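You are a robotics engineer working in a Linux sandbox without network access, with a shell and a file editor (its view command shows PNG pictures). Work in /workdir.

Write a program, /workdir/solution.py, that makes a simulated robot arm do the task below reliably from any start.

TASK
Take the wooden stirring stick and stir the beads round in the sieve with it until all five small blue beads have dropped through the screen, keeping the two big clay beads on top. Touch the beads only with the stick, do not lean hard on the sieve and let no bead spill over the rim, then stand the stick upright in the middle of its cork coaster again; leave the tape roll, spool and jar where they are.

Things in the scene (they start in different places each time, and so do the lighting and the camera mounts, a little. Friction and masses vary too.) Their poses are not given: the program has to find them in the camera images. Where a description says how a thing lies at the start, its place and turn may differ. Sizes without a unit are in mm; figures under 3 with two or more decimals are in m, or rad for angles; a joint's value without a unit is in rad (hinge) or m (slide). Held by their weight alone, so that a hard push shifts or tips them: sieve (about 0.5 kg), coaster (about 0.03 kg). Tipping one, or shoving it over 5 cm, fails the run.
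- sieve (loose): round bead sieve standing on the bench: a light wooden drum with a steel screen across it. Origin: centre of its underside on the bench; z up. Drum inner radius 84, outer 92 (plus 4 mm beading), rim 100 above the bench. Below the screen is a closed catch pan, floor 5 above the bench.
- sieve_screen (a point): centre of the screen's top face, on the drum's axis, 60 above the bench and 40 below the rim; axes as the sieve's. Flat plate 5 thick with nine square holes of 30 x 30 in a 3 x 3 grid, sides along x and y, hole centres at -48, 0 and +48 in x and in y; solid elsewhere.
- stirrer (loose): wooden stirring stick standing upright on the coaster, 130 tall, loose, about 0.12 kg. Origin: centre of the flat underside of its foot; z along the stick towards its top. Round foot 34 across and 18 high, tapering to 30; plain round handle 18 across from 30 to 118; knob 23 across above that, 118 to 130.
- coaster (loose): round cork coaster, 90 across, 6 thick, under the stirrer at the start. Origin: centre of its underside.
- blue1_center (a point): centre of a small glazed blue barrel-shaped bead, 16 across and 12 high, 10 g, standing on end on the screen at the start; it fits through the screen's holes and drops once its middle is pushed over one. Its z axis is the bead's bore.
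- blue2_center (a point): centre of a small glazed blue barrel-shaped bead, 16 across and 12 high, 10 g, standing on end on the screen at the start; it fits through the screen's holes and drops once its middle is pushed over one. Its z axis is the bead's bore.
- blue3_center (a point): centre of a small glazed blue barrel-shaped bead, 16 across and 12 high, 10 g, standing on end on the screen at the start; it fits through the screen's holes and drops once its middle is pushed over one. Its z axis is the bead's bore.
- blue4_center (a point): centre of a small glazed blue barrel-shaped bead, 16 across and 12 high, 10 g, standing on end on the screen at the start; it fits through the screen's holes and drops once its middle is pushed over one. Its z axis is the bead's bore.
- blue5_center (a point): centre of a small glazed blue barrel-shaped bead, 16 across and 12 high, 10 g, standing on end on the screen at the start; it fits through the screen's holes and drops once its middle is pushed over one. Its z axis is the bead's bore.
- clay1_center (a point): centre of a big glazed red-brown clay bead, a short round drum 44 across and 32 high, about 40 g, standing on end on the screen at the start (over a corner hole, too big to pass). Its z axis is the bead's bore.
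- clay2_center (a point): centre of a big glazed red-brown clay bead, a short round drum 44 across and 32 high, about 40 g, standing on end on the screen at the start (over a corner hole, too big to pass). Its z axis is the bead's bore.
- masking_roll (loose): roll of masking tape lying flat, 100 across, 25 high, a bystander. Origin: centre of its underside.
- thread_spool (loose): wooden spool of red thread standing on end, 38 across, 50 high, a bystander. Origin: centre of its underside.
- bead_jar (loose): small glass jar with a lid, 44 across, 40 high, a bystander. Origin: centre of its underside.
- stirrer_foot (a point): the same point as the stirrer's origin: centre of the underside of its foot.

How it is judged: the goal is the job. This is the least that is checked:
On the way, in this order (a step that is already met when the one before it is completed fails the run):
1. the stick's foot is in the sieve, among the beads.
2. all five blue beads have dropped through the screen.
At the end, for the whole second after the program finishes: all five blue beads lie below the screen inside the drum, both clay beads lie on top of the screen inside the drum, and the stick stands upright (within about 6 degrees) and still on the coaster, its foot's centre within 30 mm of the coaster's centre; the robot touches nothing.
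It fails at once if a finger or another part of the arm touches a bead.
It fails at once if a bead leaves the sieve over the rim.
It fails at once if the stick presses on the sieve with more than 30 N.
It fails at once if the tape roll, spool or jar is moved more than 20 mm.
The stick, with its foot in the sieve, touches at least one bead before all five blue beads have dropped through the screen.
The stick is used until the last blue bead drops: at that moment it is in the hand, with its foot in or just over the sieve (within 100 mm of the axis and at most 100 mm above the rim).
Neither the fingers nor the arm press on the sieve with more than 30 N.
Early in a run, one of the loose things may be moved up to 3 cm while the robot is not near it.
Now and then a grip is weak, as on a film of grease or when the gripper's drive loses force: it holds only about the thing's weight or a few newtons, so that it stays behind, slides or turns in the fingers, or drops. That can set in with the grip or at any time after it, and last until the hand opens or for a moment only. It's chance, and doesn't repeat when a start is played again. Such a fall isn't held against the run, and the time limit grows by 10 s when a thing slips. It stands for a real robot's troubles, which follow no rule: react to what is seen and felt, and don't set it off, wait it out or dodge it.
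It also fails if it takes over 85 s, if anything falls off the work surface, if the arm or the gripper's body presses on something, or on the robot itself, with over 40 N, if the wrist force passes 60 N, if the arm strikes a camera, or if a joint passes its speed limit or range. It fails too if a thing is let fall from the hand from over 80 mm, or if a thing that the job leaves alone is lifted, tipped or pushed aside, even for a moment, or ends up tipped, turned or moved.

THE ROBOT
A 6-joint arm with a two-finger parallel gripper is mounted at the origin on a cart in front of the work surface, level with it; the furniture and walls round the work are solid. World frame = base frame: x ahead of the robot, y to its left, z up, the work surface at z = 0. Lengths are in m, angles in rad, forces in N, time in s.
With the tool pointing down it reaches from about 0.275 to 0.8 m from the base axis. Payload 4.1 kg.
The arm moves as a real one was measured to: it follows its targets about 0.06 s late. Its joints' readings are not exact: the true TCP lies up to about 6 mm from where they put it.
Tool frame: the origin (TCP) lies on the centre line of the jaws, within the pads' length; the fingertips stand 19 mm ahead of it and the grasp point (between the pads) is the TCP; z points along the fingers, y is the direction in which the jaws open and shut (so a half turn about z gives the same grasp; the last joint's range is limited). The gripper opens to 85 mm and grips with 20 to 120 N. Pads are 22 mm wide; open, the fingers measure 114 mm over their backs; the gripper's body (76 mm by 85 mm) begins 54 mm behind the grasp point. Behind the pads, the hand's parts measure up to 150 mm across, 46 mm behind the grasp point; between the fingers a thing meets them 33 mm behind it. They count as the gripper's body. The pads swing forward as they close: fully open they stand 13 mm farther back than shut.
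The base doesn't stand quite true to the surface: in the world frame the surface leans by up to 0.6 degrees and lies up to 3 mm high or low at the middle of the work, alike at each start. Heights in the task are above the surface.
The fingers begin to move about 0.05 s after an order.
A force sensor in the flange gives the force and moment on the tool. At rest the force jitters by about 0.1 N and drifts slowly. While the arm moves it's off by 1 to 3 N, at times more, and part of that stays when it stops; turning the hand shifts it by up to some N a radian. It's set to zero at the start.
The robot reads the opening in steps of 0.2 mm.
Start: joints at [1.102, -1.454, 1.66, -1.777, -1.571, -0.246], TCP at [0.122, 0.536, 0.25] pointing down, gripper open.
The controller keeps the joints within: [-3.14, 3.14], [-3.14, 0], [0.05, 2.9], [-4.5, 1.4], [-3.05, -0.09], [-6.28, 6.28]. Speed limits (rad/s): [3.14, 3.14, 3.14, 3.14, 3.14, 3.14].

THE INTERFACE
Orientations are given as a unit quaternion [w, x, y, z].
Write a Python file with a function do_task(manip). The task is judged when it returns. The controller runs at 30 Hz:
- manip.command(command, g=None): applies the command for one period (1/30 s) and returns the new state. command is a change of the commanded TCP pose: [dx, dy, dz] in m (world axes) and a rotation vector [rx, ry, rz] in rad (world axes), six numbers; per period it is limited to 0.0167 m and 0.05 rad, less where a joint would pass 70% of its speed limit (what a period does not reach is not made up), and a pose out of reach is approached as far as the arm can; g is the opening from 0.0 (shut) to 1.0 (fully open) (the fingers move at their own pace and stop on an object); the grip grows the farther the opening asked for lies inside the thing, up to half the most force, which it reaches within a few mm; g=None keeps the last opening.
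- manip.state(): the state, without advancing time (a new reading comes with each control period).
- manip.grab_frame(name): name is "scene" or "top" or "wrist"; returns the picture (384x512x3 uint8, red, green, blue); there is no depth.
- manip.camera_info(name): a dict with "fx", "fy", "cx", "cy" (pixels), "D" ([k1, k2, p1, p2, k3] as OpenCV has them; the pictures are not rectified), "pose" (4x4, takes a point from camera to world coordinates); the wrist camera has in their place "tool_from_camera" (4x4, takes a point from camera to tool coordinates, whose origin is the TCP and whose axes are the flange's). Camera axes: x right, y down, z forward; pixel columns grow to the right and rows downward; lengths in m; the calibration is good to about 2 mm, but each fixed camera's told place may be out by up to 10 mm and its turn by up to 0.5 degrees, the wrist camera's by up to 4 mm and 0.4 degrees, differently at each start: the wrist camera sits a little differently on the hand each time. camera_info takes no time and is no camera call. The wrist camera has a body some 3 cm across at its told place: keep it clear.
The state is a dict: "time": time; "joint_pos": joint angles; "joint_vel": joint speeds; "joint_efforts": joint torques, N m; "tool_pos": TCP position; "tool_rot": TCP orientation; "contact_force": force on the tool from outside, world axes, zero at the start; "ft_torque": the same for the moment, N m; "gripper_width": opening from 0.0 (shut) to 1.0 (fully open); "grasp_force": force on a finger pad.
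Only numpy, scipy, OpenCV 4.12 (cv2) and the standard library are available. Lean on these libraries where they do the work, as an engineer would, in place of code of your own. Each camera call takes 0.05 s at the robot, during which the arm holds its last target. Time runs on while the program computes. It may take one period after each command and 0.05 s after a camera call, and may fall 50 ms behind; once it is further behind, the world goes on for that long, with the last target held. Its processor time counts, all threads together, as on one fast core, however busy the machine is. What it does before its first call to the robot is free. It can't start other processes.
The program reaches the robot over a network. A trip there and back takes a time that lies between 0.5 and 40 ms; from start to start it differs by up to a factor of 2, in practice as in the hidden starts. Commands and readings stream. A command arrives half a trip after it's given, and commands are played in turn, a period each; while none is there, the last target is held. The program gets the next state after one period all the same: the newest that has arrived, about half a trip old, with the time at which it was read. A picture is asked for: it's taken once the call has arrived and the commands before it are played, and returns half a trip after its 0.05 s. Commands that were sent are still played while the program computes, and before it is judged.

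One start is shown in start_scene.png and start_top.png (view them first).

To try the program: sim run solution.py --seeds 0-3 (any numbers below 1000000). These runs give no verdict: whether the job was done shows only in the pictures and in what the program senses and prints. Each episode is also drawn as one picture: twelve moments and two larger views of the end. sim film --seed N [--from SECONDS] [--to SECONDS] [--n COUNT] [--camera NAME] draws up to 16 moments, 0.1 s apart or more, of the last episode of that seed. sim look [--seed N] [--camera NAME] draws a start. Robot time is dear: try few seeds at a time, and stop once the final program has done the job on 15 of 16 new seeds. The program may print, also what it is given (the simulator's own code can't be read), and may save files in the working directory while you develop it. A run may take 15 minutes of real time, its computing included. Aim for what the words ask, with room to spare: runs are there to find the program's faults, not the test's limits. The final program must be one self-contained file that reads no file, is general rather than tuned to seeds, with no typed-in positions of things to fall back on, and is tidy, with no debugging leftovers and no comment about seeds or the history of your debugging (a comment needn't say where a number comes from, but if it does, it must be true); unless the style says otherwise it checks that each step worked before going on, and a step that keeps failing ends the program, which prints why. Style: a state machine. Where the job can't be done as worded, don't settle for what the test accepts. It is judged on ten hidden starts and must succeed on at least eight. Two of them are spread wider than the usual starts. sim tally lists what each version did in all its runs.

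View /workdir/start_scene.png

View /workdir/start_top.png

```bash
cd /workdir; ls -la; sim --help; sim run --help; sim look --help; sim film --help; nproc; python3 -c "import cv2,scipy,numpy;print(cv2.__version__)"
```

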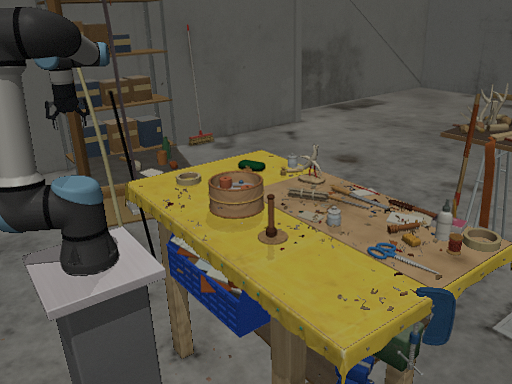

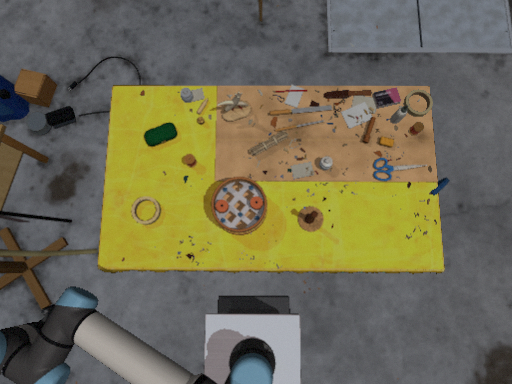

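```text
total 612
drwxr-xr-x  3 agent agent   4096 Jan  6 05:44 .
drwxr-xr-x 23 root  root    4096 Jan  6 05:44 ..
drwxr-xr-x  2 agent agent   4096 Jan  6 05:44 pics
-rw-r--r--  1 agent agent 304004 Jan  1  1970 start_scene.png
-rw-r--r--  1 agent agent 303779 Jan  1  1970 start_top.png
usage: sim [-h] {run,look,film,tally} ...

positional arguments:
  {run,look,film,tally}

options:
  -h, --help            show this help message and exit
usage: sim run [-h] [--seeds SEEDS] [--film] program

positional arguments:
  program

options:
  -h, --help     show this help message and exit
  --seeds SEEDS
  --film
usage: sim look [-h] [--seed SEED] [--camera CAMERA]

options:
  -h, --help       show this help message and exit
  --seed SEED
  --camera CAMERA
usage: sim film [-h] [--seed SEED] [--from START] [--to STOP] [--n N]
                [--camera CAMERA]

options:
  -h, --help       show this help message and exit
  --seed SEED
  --from START
  --to STOP
  --n N
  --camera CAMERA
4
4.12.0
```

```bash
cd /workdir; for s in 0 1 2 3 4 5 6 7; do sim look --seed $s --camera top; done; sim look --seed 0 --camera wrist; sim look --seed 1; ls pics
```

```text
picture: /workdir/pics/look_1.png
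picture: /workdir/pics/look_2.png
picture: /workdir/pics/look_3.png
picture: /workdir/pics/look_4.png
picture: /workdir/pics/look_5.png
picture: /workdir/pics/look_6.png
picture: /workdir/pics/look_7.png
picture: /workdir/pics/look_8.png
picture: /workdir/pics/look_9.png
picture: /workdir/pics/look_10.png
look_1.png
look_10.png
look_2.png
look_3.png
look_4.png
look_5.png
look_6.png
look_7.png
look_8.png
look_9.png
```

```bash
cd /workdir; python3 -c "
import cv2,numpy as np
ims=[cv2.imread(f'pics/look_{i}.png') for i in range(1,11)]
print([i.shape for i in ims])
ims=[cv2.resize(i,(512,384)) for i in ims]
cv2.imwrite('m.png',np.vstack([np.hstack(ims[i:i+3]) for i in (0,3,6)]))
"
```

View /workdir/m.png

```text
[(384, 512, 3), (384, 512, 3), (384, 512, 3), (384, 512, 3), (384, 512, 3), (384, 512, 3), (384, 512, 3), (384, 512, 3), (384, 512, 3), (384, 512, 3)]
```

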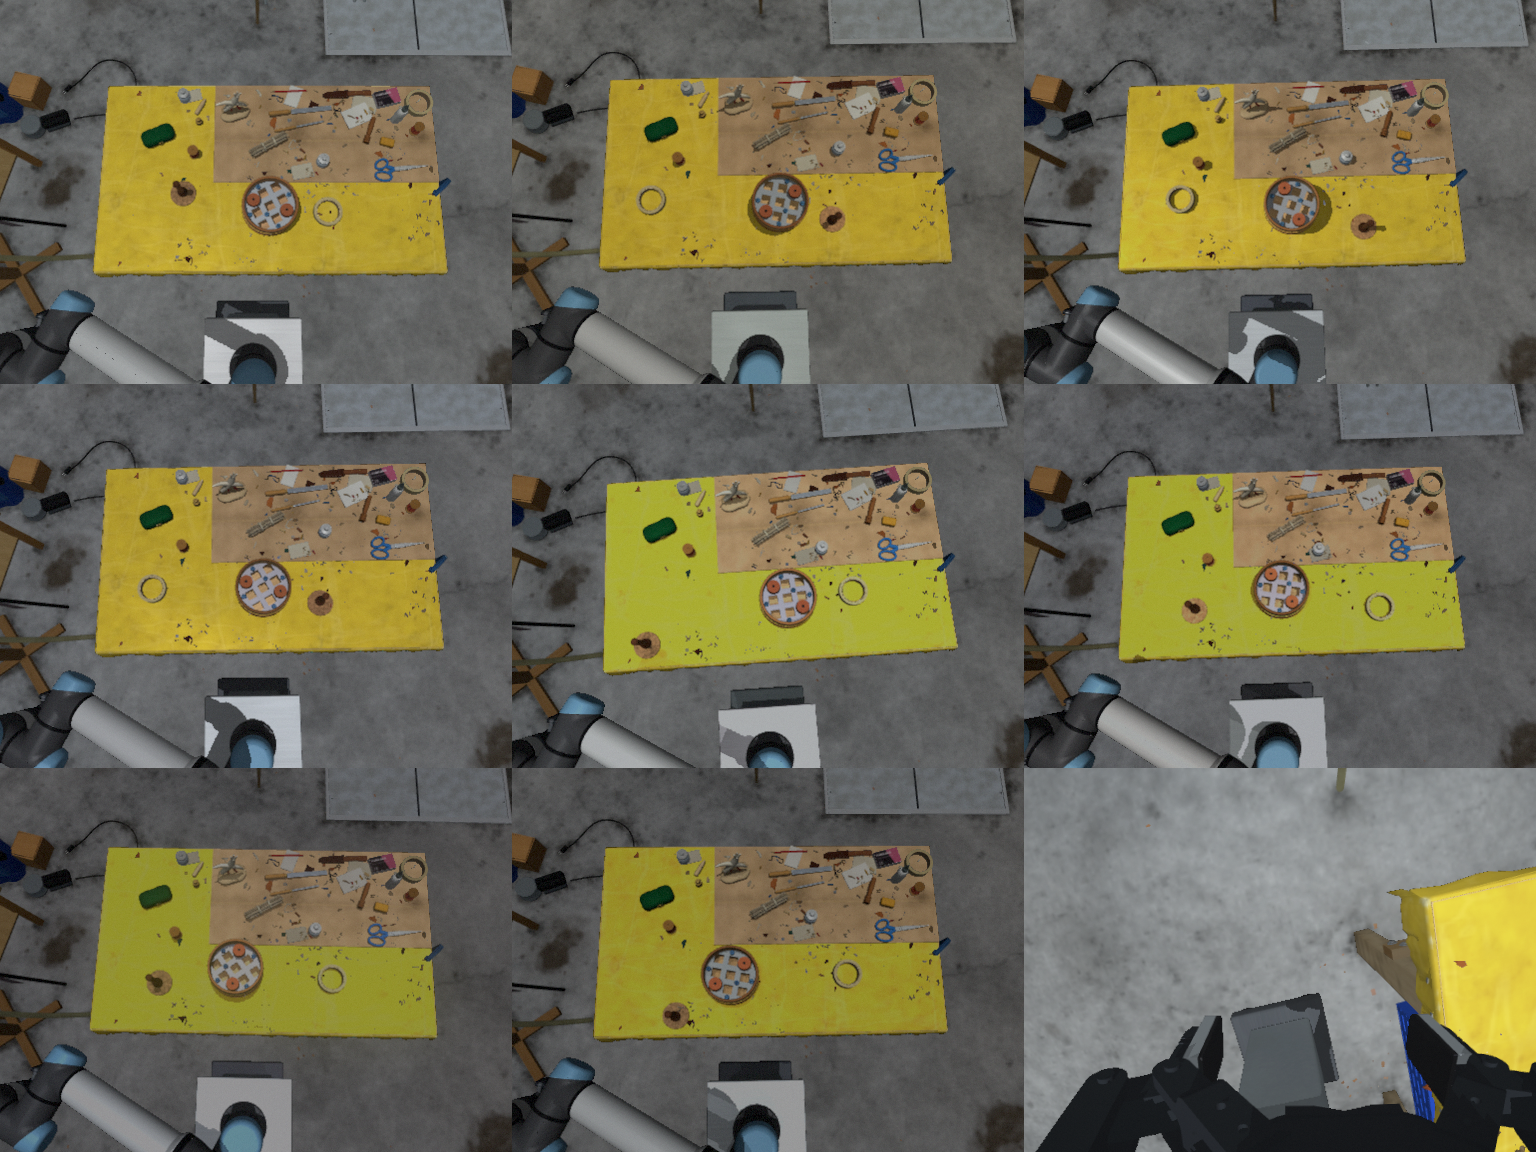

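```bash
cd /workdir; mkdir -p d; cat > probe.py <<'E'
import numpy as np, cv2, pickle
def do_task(m):
    np.set_printoptions(precision=4,suppress=True)
    out={}
    for n in ("scene","top","wrist"):
        print(n,m.camera_info(n)); out[n]=(m.camera_info(n),m.grab_frame(n))
    print(m.state())
    pickle.dump(out,open("d/probe0.pkl","wb"))
E
sim run probe.py --seeds 0; ls d
```

```text
seed 0: ran (1.57 s)
  peaks (forces smoothed over 0.04 s; joint_speed as a share of its limit): {'wrist_N': 0.02, 'joint_speed': 0.0}
  printed:
    scene {'fx': 440.0534684588398, 'fy': 440.0534684588398, 'cx': 259.15553571852956, 'cy': 190.2032392920003, 'D': array([-0.0344,  0.    ,  0.    ,  0.    ,  0.    ]), 'pose': array([[ 0.8226, -0.2232,  0.523 , -0.2193],
           [-0.568 , -0.2817,  0.7733, -1.1501],
           [-0.0253, -0.9332, -0.3585,  0.5958],
           [ 0.    ,  0.    ,  0.    ,  1.    ]])}
    top {'fx': 395.6981814811673, 'fy': 395.6981814811673, 'cx': 251.98530535529042, 'cy': 192.1004305200244, 'D': array([-0.0119,  0.    ,  0.    ,  0.    ,  0.    ]), 'pose': array([[-0.0073, -0.9767,  0.2144,  0.2817],
           [-1.    ,  0.0068, -0.0028,  0.005 ],
           [ 0.0013, -0.2144, -0.9767,  1.3571],
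           [ 0.    ,  0.    ,  0.    ,  1.    ]])}
    wrist {'fx': 310.64403054992493, 'fy': 310.64403054992493, 'cx': 255.54222897928452, 'cy': 194.33672171633881, 'D': array([-0.0757,  0.    ,  0.    ,  0.    ,  0.    ]), 'tool_from_camera': array([[ 0.0004, -0.9649, -0.2625,  0.065 ],
           [ 1.    ,  0.0009, -0.0015, -0.0147],
           [ 0.0017, -0.2625,  0.9649, -0.1227],
           [ 0.    ,  0.    ,  0.    ,  1.    ]])}
    {'time': 0.25, 'joint_pos': array([ 1.1019, -1.4535,  1.66  , -1.7773, -1.5708, -0.2461]), 'joint_vel': array([-0.0014,  0.0017, -0.0026,  0.001 , -0.0002, -0.002 ]), 'joint_efforts': array([  0.2846, -28.1046, -22.6492,  -2.5116,   0.0146,   0.0075]), 'tool_pos': array([0.1215, 0.5364, 0.2503]), 'tool_rot': array([-0.    ,  0.7813,  0.6241,  0.    ]), 'contact_force': array([-0.1032, -0.184 ,  0.0365]), 'ft_torque': array([-0.011 , -0.0097, -0.0167]), 'grasp_force': 0.0, 'gripper_width': 1.0001405152224825}
1 run
probe0.pkl
```

```bash
cd /workdir; python3 -c "
import cv2,numpy as np,pickle
d=pickle.load(open('d/probe0.pkl','rb'))
a=cv2.resize(d['top'][1][140:280,130:370,::-1],None,fx=5,fy=5,interpolation=cv2.INTER_CUBIC)
b=cv2.resize(d['scene'][1][130:270,130:370,::-1],None,fx=5,fy=5,interpolation=cv2.INTER_CUBIC)
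cv2.imwrite('m.png',np.vstack([a,b]))
"
for s in $(seq 8 31); do sim look --seed $s --camera top >/dev/null; done
python3 -c "
import cv2,numpy as np
ims=[cv2.imread(f'pics/look_{i}.png')[70:290,80:460] for i in range(11,35)]
cv2.imwrite('m2.png',np.vstack([np.hstack(ims[i:i+4]) for i in range(0,24,4)]))
"
```

View /workdir/m.png

View /workdir/m2.png

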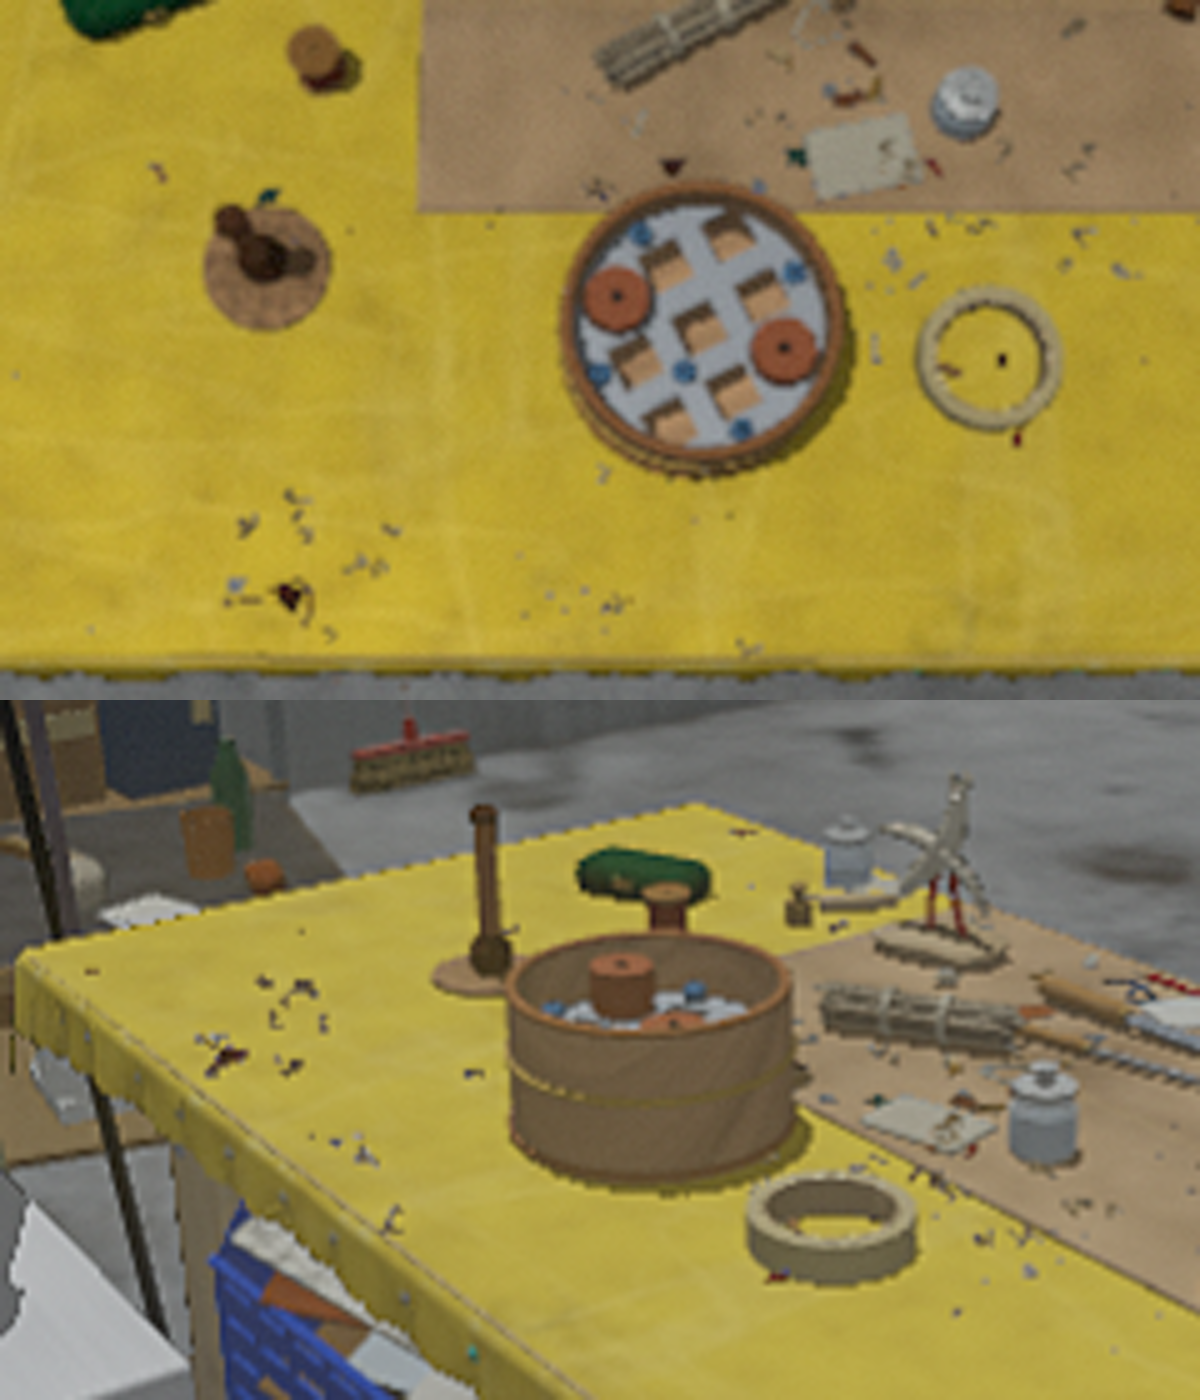

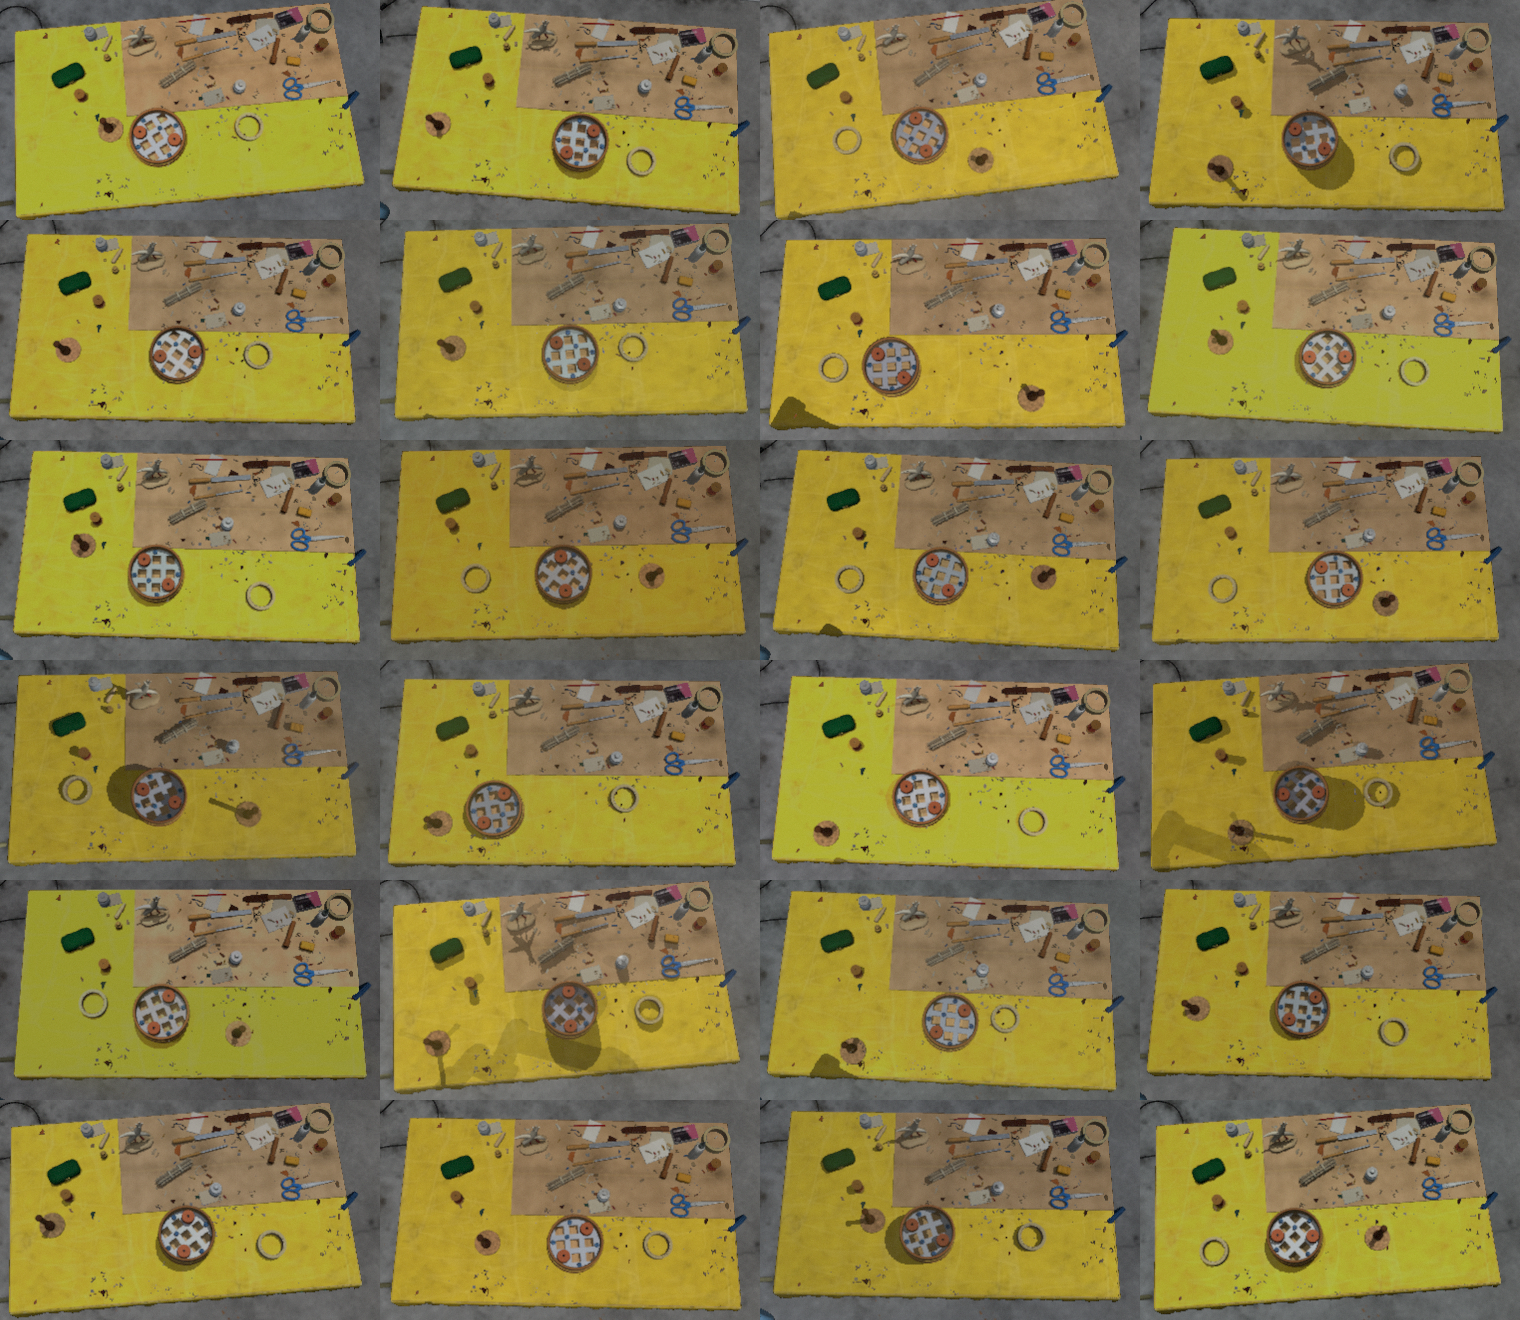

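```bash
cd /workdir; cat > t1.py <<'E'
import cv2,numpy as np,pickle
d=pickle.load(open('d/probe0.pkl','rb'))
ims=[cv2.imread(f'pics/look_{i}.png')[70:290,80:460] for i in (1,5,7,27,30,32,28,15,21)]
out=[]
for im in ims:
    h=cv2.cvtColor(im,cv2.COLOR_BGR2HSV)
    out.append(np.hstack([im,cv2.applyColorMap(np.clip(h[...,0].astype(int)*6,0,255).astype(np.uint8),cv2.COLORMAP_TURBO),cv2.applyColorMap(h[...,1],cv2.COLORMAP_TURBO),cv2.applyColorMap(h[...,2],cv2.COLORMAP_TURBO)]))
cv2.imwrite('m.png',np.vstack(out[:7]))
h=cv2.cvtColor(d['top'][1],cv2.COLOR_RGB2HSV)
for n,(x,y) in dict(cork=(182,201),stick=(181,191),knob=(176,184),cloth=(160,220),paper=(230,170),clay=(251,197),steel=(275,193),blue=(267,214),rim=(270,178),tape=(316,212)).items(): print(n,h[y,x],d['top'][1][y,x])
E
python3 t1.py
```

View /workdir/m.png

```text
cork [ 15 119 124] [124  95  66]
stick [ 14 143  57] [57 40 25]
knob [ 10 147  71] [71 44 30]
cloth [ 25 184 190] [190 167  53]
paper [ 17  98 149] [149 124  92]
clay [ 10 162 129] [129  73  47]
steel [104  18 153] [142 148 153]
blue [104 127 114] [ 57  88 114]
rim [ 14 132  89] [89 64 43]
tape [ 21  79 158] [158 144 109]
```

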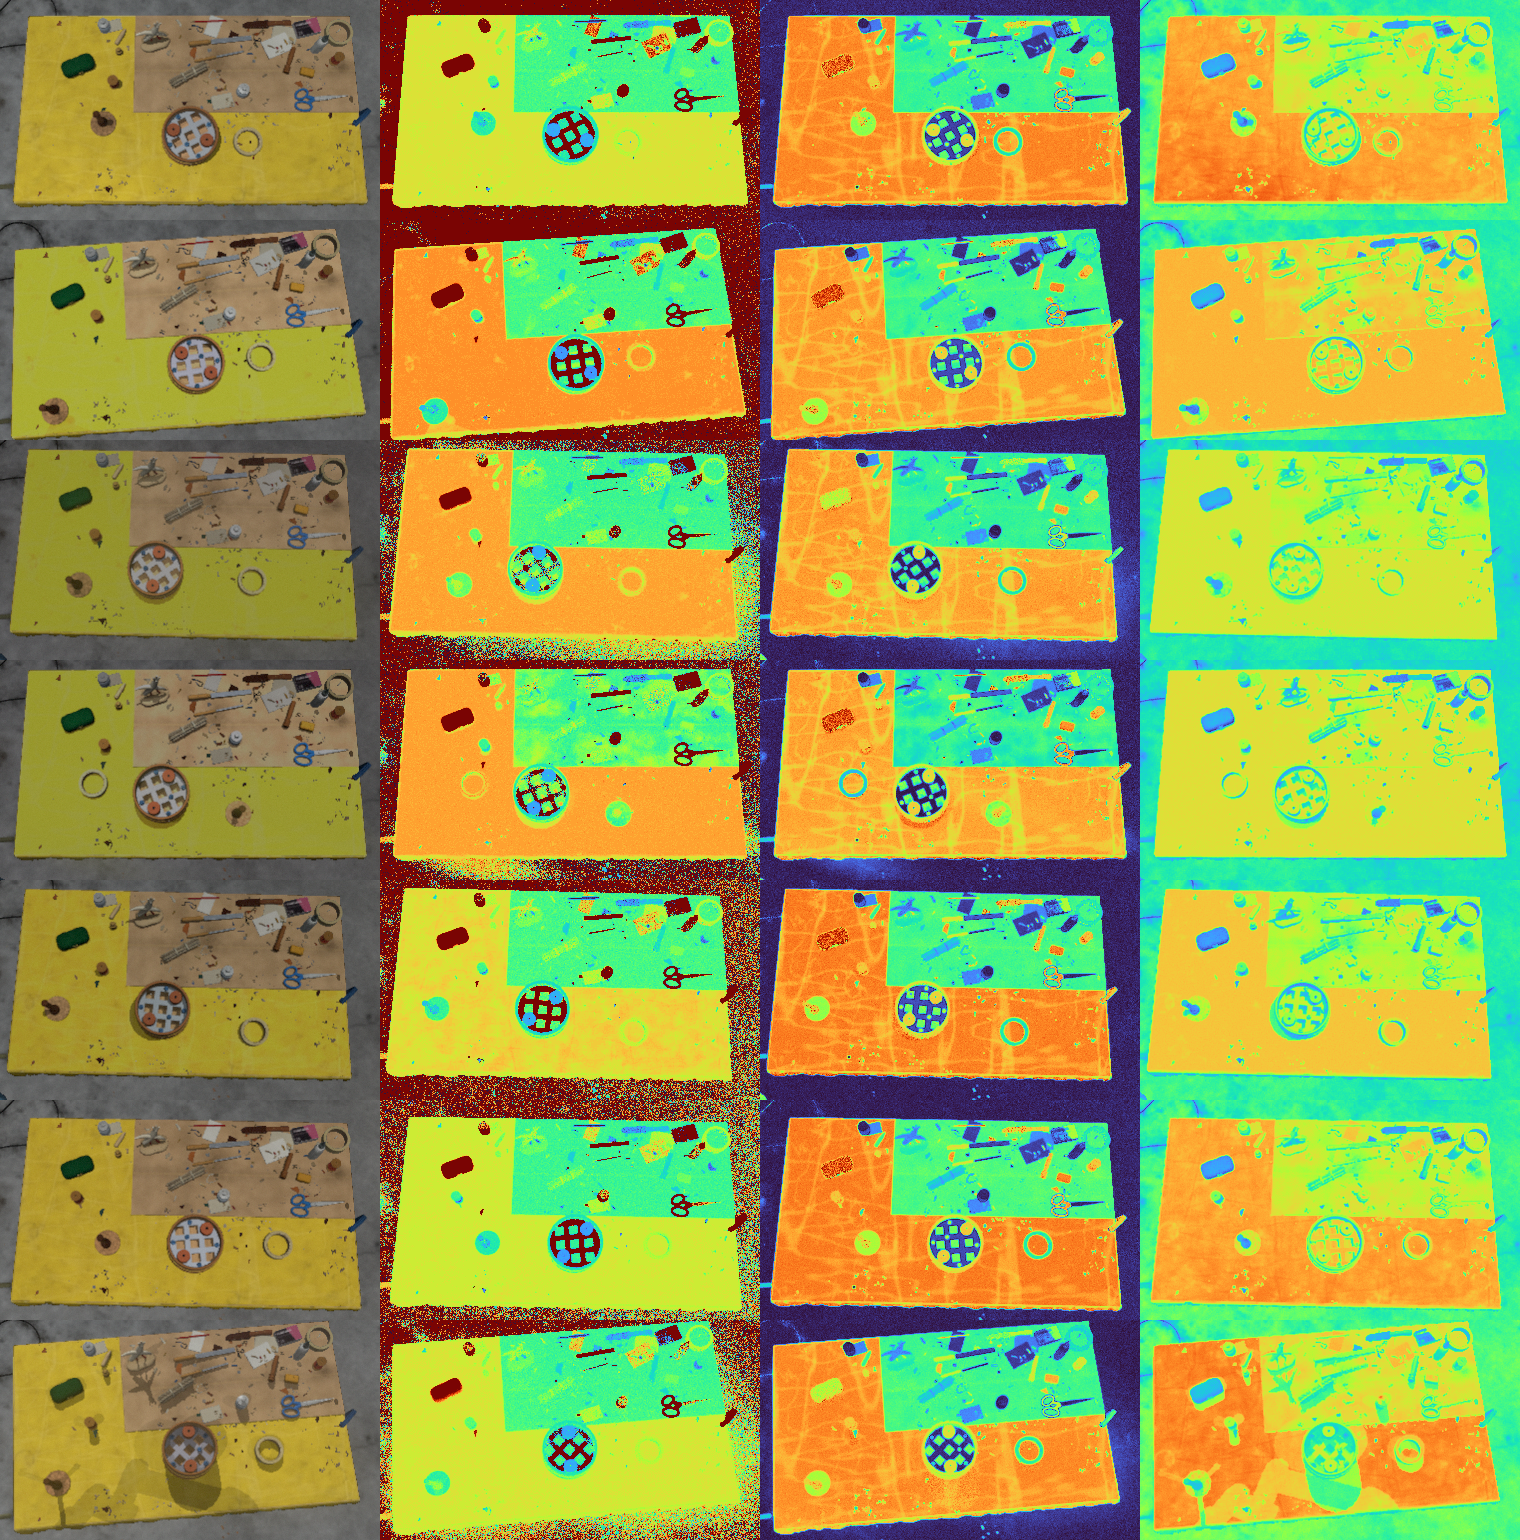

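```bash
cd /workdir; cat > base.py <<'E'
import numpy as np, cv2, pickle
from scipy.spatial.transform import Rotation as Rot
DT=1/30
class View:
    def __init__(s,rgb,info,pose):
        s.rgb=rgb; s.pose=pose; s.D=np.asarray(info["D"],float)
        s.K=np.array([[info["fx"],0,info["cx"]],[0,info["fy"],info["cy"]],[0,0,1.]])
    def project(s,p):
        c=(np.asarray(p)-s.pose[:3,3])@s.pose[:3,:3]
        xy=c[...,:2]/c[...,2:]; r2=(xy**2).sum(-1,keepdims=True)
        return xy*(1+s.D[0]*r2+s.D[1]*r2**2)*[s.K[0,0],s.K[1,1]]+s.K[:2,2]
    def plan(s,xs,ys,z):
        X,Y=np.meshgrid(xs,ys,indexing="ij")
        uv=s.project(np.dstack([X,Y,np.full_like(X,z)])).astype(np.float32)
        return cv2.remap(s.rgb,uv,None,cv2.INTER_LINEAR)
def ring(m,r0,r1,cell):
    n=int(r1/cell)+1; d=np.hypot(*np.mgrid[-n:n+1,-n:n+1])*cell
    k=((d>=r0)&(d<=r1)).astype(np.float32)
    return cv2.filter2D(m.astype(np.float32),-1,k/k.sum(),borderType=cv2.BORDER_CONSTANT)
def coarse(v):
    c=.004; xs=np.arange(.2,.9,c); ys=np.arange(-.65,.65,c)
    h,s,val=cv2.split(cv2.cvtColor(v.plan(xs,ys,.08),cv2.COLOR_RGB2HSV))
    wood=(h<21)&(s>70)
    sc=np.minimum(ring(s<60,0,.075,c),.45)*ring(wood,.082,.094,c)*np.minimum(ring((h<13)&(s>125),.035,.08,c),.1)
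    i,j=np.unravel_index(sc.argmax(),sc.shape); sv=np.array([xs[i],ys[j]]); a=sc.max()/.045
    h,s,val=cv2.split(cv2.cvtColor(v.plan(xs,ys,.006),cv2.COLOR_RGB2HSV))
    wood=(h<21)&(s>70)
    sc=ring(wood,0,.043,c)-ring(wood,.049,.062,c)
    sc[np.hypot(*np.meshgrid(xs-sv[0],ys-sv[1],indexing="ij"))<.12]=0
    i,j=np.unravel_index(sc.argmax(),sc.shape)
    return sv,np.array([xs[i],ys[j]]),a,sc.max()
def down(yaw): return Rot.from_euler("z",yaw)*Rot.from_euler("x",np.pi)
class Arm:
    def __init__(s,m):
        s.m=m; s.st=m.state(); s.p=np.array(s.st["tool_pos"]); s.R=s.rot(); s.log=[]; s.shots=[]
    def rot(s): return Rot.from_quat(np.roll(s.st["tool_rot"],-1))
    def step(s,p=None,R=None,g=None):
        p=s.p if p is None else np.array(p,float); R=s.R if R is None else R
        s.st=s.m.command(np.r_[p-s.p,(R*s.R.inv()).as_rotvec()],g); s.p=p; s.R=R
        s.log.append(np.r_[s.st["time"],s.p,s.st["tool_pos"],s.st["contact_force"],s.st["ft_torque"],s.st["gripper_width"],s.st["grasp_force"]])
    def wait(s,t,g=None):
        for _ in range(int(round(t/DT))): s.step(g=g)
    def move(s,p,R=None,v=.3):
        p0,R0=s.p,s.R; R=R0 if R is None else R; w=(R*R0.inv()).as_rotvec(); d=np.array(p)-p0
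        T=max(np.linalg.norm(d)/v*1.57,np.linalg.norm(w)/1.2*1.57,np.sqrt(np.linalg.norm(d)*5/1.5)); n=int(T/DT)+1
        for i in range(1,n+1):
            u=.5-.5*np.cos(np.pi*i/n); s.step(p0+u*d,Rot.from_rotvec(u*w)*R0)
    def view(s,n,tag=""):
        info=s.m.camera_info(n); rgb=s.m.grab_frame(n); s.st=s.m.state()
        T=np.eye(4); T[:3,:3]=s.rot().as_matrix(); T[:3,3]=s.st["tool_pos"]
        pose=T@info["tool_from_camera"] if n=="wrist" else info["pose"]
        s.shots.append(dict(name=n,tag=tag,rgb=rgb,info=info,pose=np.array(pose),T=T,st=s.st))
        return View(rgb,info,np.array(pose))
E
cat > t2.py <<'E'
from base import *
d=pickle.load(open('d/probe0.pkl','rb'))
for i in list(range(1,9))+list(range(11,35)):
    v=View(cv2.imread(f'pics/look_{i}.png')[...,::-1].copy(),d['top'][0],d['top'][0]['pose'])
    print(i,*[np.round(x,2) for x in coarse(v)])
E
python3 t2.py
cat base.py > probe.py; cat >> probe.py <<'E'
def do_task(m):
    a=Arm(m); sv,co,_,_=coarse(a.view("top")); print(sv,co)
    a.move([sv[0]-.06,sv[1],.24],down(0)); a.wait(.3); a.view("wrist","sieve")
    a.move([co[0]-.04,co[1],.22]); a.wait(.3); a.view("wrist","stick");print(a.p-a.st["tool_pos"])
    a.move([co[0],co[1],.20]); a.wait(.3); a.view("wrist","stick")
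    a.move([co[0],co[1],.16]); a.wait(.3); a.view("wrist","stick")
    a.move([co[0],co[1],.20],down(np.pi/2)); a.wait(.3); a.view("wrist","stick")
    a.move([co[0],co[1],.20],down(np.pi)); a.wait(.3,0); a.wait(.7); a.view("wrist","stick")
    pickle.dump((a.shots,a.log),open(f"d/p1_{int(co[1]*1000)}.pkl","wb"))
E
sim run probe.py --seeds 0; sim run probe.py --seeds 27; ls d
```

```text
1 [ 0.52 -0.06] [0.58 0.24] 0.91 0.98
2 [ 0.53 -0.05] [ 0.48 -0.23] 0.93 0.99
3 [ 0.52 -0.05] [ 0.46 -0.3 ] 0.92 1.0
4 [ 0.53 -0.03] [ 0.48 -0.23] 0.84 0.98
5 [ 0.49 -0.08] [0.34 0.4 ] 0.8 0.97
6 [ 0.52 -0.01] [0.46 0.28] 0.78 0.97
7 [0.54 0.06] [0.5  0.32] 0.8 0.74
8 [0.52 0.11] [0.39 0.3 ] 0.8 0.97
11 [0.52 0.05] [0.56 0.22] 0.91 0.97
12 [ 0.5  -0.09] [0.58 0.4 ] 0.86 0.99
13 [0.52 0.04] [ 0.44 -0.17] 0.89 0.97
14 [0.51 0.01] [0.42 0.32] 0.94 0.99
15 [ 0.52 -0.01] [0.56 0.37] 0.8 0.97
16 [ 0.53 -0.06] [0.56 0.35] 0.84 0.93
17 [0.49 0.14] [ 0.38 -0.33] 0.9 1.0
18 [ 0.52 -0.05] [0.58 0.32] 0.75 0.77
19 [0.53 0.05] [0.64 0.31] 0.83 0.97
20 [ 0.52 -0.03] [ 0.53 -0.34] 0.91 0.98
21 [ 0.52 -0.03] [ 0.52 -0.39] 0.87 0.99
22 [ 0.51 -0.07] [ 0.43 -0.25] 0.84 0.96
23 [0.52 0.05] [ 0.46 -0.26] 0.92 0.77
24 [0.48 0.19] [0.44 0.39] 0.77 0.87
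25 [0.51 0.04] [0.4  0.36] 0.85 0.98
26 [0.52 0.04] [0.4  0.25] 0.92 0.95
27 [0.53 0.04] [ 0.47 -0.23] 0.83 0.81
28 [ 0.54 -0.05] [0.44 0.39] 0.91 0.96
29 [ 0.5  -0.06] [0.41 0.27] 0.78 0.94
30 [0.54 0.03] [0.56 0.41] 0.87 0.95
31 [ 0.52 -0.05] [0.57 0.42] 0.85 0.93
32 [ 0.5  -0.07] [0.51 0.23] 0.85 1.0
33 [0.53 0.02] [0.59 0.21] 0.87 0.98
34 [0.52 0.06] [ 0.52 -0.22] 0.82 0.96
seed 0: ran (14.59 s)
  peaks (forces smoothed over 0.04 s; joint_speed as a share of its limit): {'wrist_N': 1.49, 'joint_speed': 0.38}
  printed:
    [ 0.52  -0.058] [0.576 0.242]
    [ 9.58831715e-08 -6.20281381e-06 -6.98025646e-06]
seed 0 drawn, picture: /workdir/pics/film_2_0.png
1 run
seed 27: ran (14.58 s)
  peaks (forces smoothed over 0.04 s; joint_speed as a share of its limit): {'wrist_N': 1.49, 'joint_speed': 0.38}
  printed:
    [0.52  0.002] [0.524 0.374]
    [-2.96597236e-05  9.46953229e-06 -2.26978123e-05]
seed 27 drawn, picture: /workdir/pics/film_3_27.png
1 run
p1_242.pkl
p1_374.pkl
probe0.pkl
```

```bash
cd /workdir; python3 -c "
import cv2,numpy as np,pickle
ims=[s['rgb'][...,::-1] for f in ('242','374') for s in pickle.load(open(f'd/p1_{f}.pkl','rb'))[0][1:]]
cv2.imwrite('m.png',np.vstack([np.hstack(ims[i:i+3]) for i in range(0,12,3)]))
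"
```

View /workdir/m.png

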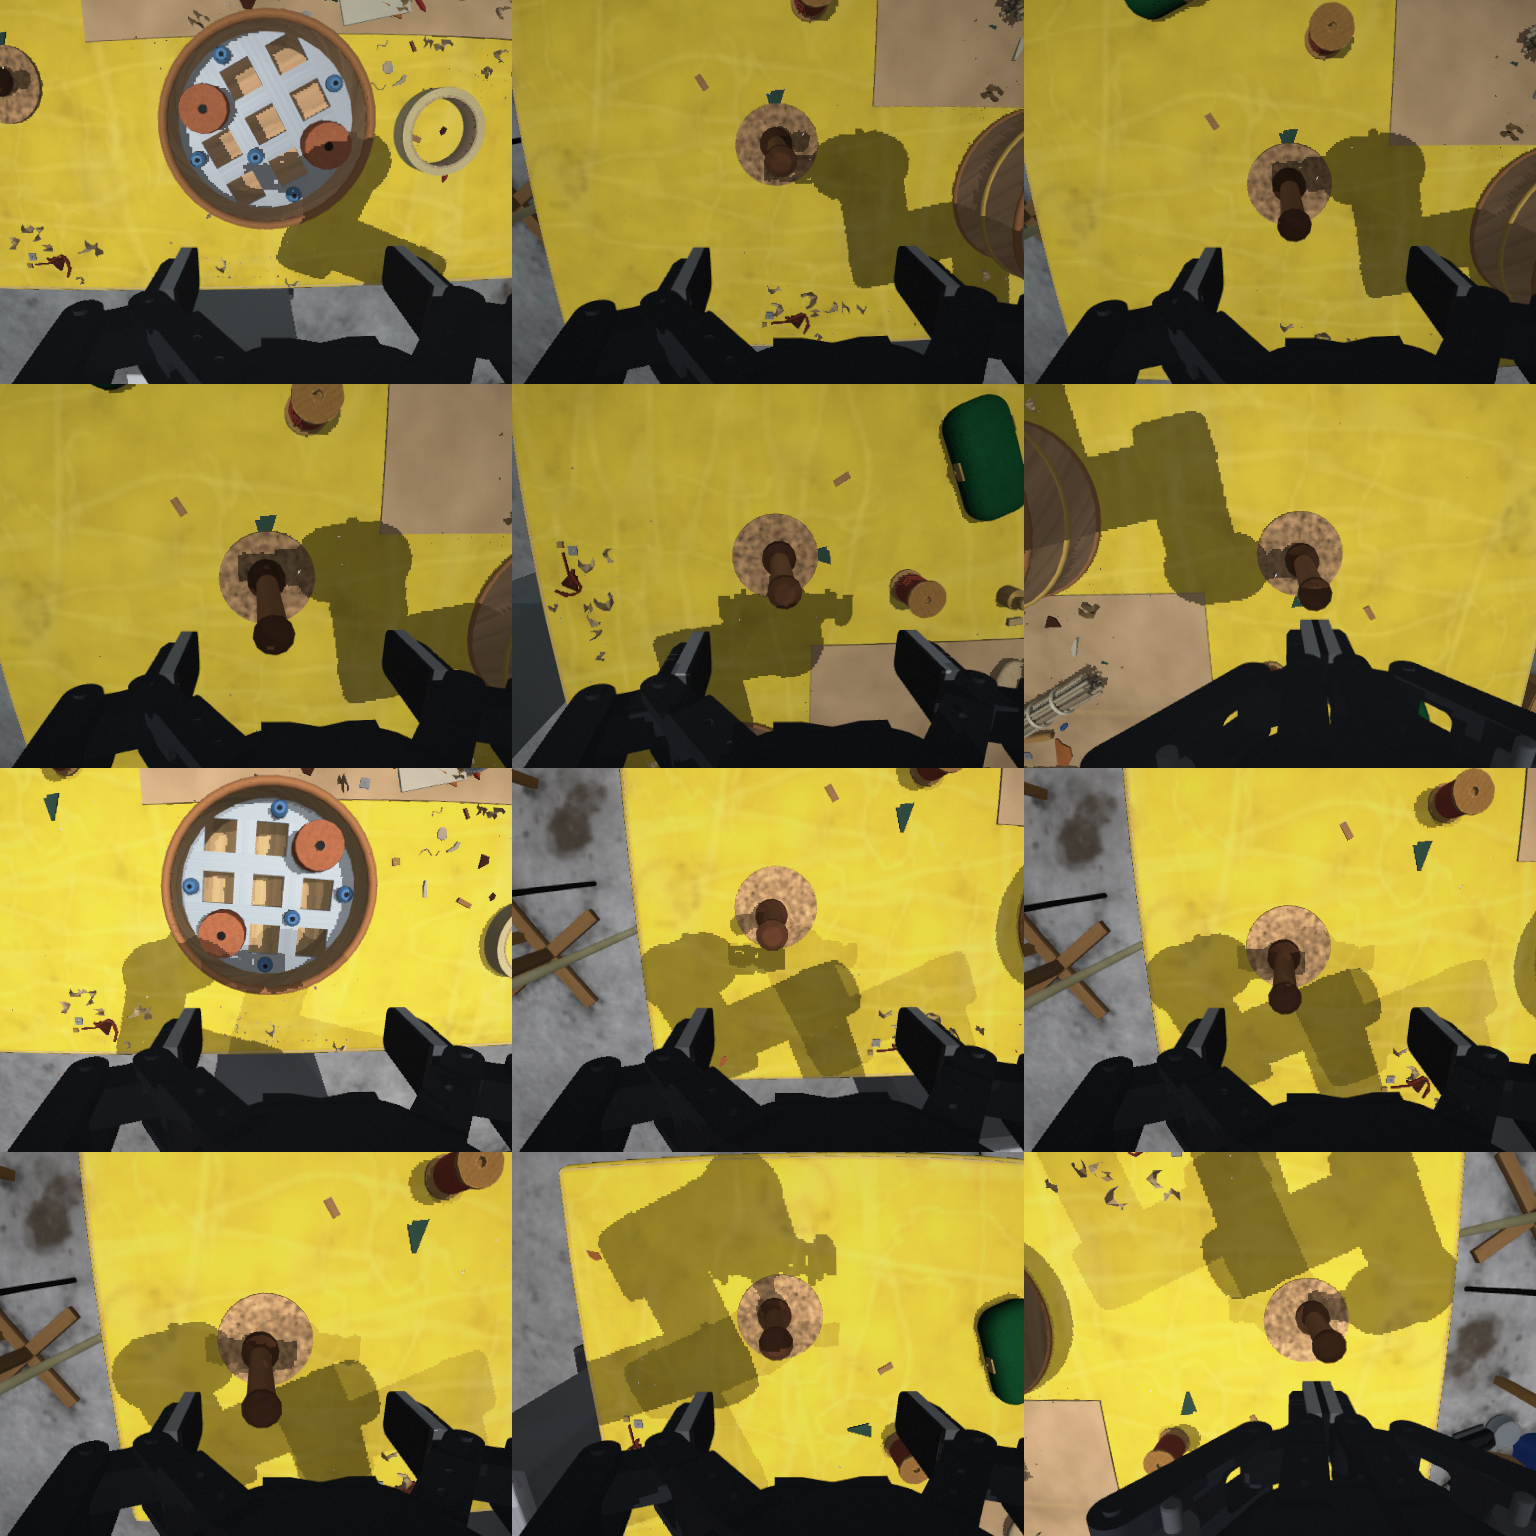

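```bash
cd /workdir; cat > vis.py <<'E'
from base import *
from scipy.optimize import least_squares, minimize
def sample(img,uv):
    sh=uv.shape[:-1]; u=uv.reshape(-1,sh[-1],2).astype(np.float32)
    return cv2.remap(img,u,None,cv2.INTER_LINEAR,borderMode=cv2.BORDER_REPLICATE).reshape(sh)
PROFILE=[(0,.017),(.018,.017),(.030,.009),(.118,.009),(.118,.0115),(.130,.0115)]
def circle(r,n=24):
    a=np.arange(n)*2*np.pi/n; return r*np.c_[np.cos(a),np.sin(a),0*a]
def outline(v,foot,R=np.eye(3),top=.13):
    """3D outline points (stick frame) and outward pixel normals"""
    hs=np.r_[0,.006,.012,.018,np.arange(.034,.116,.004),.119,.124,.129]; hs=hs[hs<=top]
    rs=np.interp(hs,*zip(*PROFILE))
    P=np.concatenate([circle(r,48)+[0,0,h] for h,r in zip(hs,rs)])
    uv=v.project(foot+P@R.T); S=4
    m=np.zeros((384*S,512*S),np.uint8); U=np.int32(uv*S).reshape(-1,48,2)
    for i in range(len(hs)-1): cv2.fillConvexPoly(m,cv2.convexHull(U[i:i+2].reshape(-1,2)),255)
    c=max(cv2.findContours(m,cv2.RETR_EXTERNAL,cv2.CHAIN_APPROX_NONE)[0],key=len)[:,0]/S
    t=np.roll(c,-6,0)-np.roll(c,6,0); n=np.c_[-t[:,1],t[:,0]]; n/=np.linalg.norm(n,axis=1)[:,None]
    c,n=c[::8],n[::8]
    k=((c[:,None]-uv)**2).sum(-1).argmin(1)
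    return P[k],c-uv[k],n
def logim(v): return np.log(cv2.GaussianBlur(v.rgb[...,1].astype(np.float32),(0,0),.7)+6)
def fit_stick(v,g,z=.006):
    L=logim(v); foot=np.r_[g,z]
    for span,stepw,d in ((.045,.002,2.5),(.003,.0005,1.5)):
        P,o,n=outline(v,foot); a=np.arange(-span,span+1e-6,stepw); C=foot+np.stack(np.meshgrid(a,a,[0]),-1).reshape(-1,3)
        uv=v.project(C[:,None]+P)+o
        sc=np.clip(sample(L,uv+d*n)-sample(L,uv-d*n),-.6,.8).mean(1); foot=C[sc.argmax()]
    return foot,sc.max(),uv[sc.argmax()]
if __name__=="__main__":
    ims=[]
    for f in ('242','374'):
        shots=pickle.load(open(f'd/p1_{f}.pkl','rb'))[0]
        for s in shots[2:]:
            v=View(s['rgb'],s['info'],s['pose'])
            import time;t=time.time()
            foot,sc,uv=fit_stick(v,shots[3]['T'][:2,3]); print(foot.round(4),sc,time.time()-t)
            im=cv2.resize(s['rgb'][...,::-1],None,fx=3,fy=3,interpolation=cv2.INTER_CUBIC)
            im=(255*(im/255)**.6).astype(np.uint8)
            for p in uv: cv2.circle(im,tuple(np.int32(p*3+1)),1,(0,255,0),-1)
            ims.append(im[280:880,640:940])
    cv2.imwrite('m.png',np.vstack([np.hstack(ims[:5]),np.hstack(ims[5:])]))
E
python3 vis.py
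```

View /workdir/m.png

```text
[0.568  0.2485 0.006 ] 0.5998416 0.048490285873413086
[0.5685 0.2475 0.006 ] 0.6384612 0.05381464958190918
[0.567  0.2475 0.006 ] 0.53936946 0.06389546394348145
[0.572 0.245 0.006] 0.56795233 0.050086021423339844
[0.5755 0.2495 0.006 ] 0.52882785 0.04911947250366211
[0.512 0.386 0.006] 0.6727123 0.043073415756225586
[0.5135 0.3855 0.006 ] 0.57319903 0.051830291748046875
[0.511 0.386 0.006] 0.5188159 0.05355691909790039
[0.514 0.39  0.006] 0.56658715 0.04352235794067383
[0.5125 0.391  0.006 ] 0.5349165 0.04456734657287598
```

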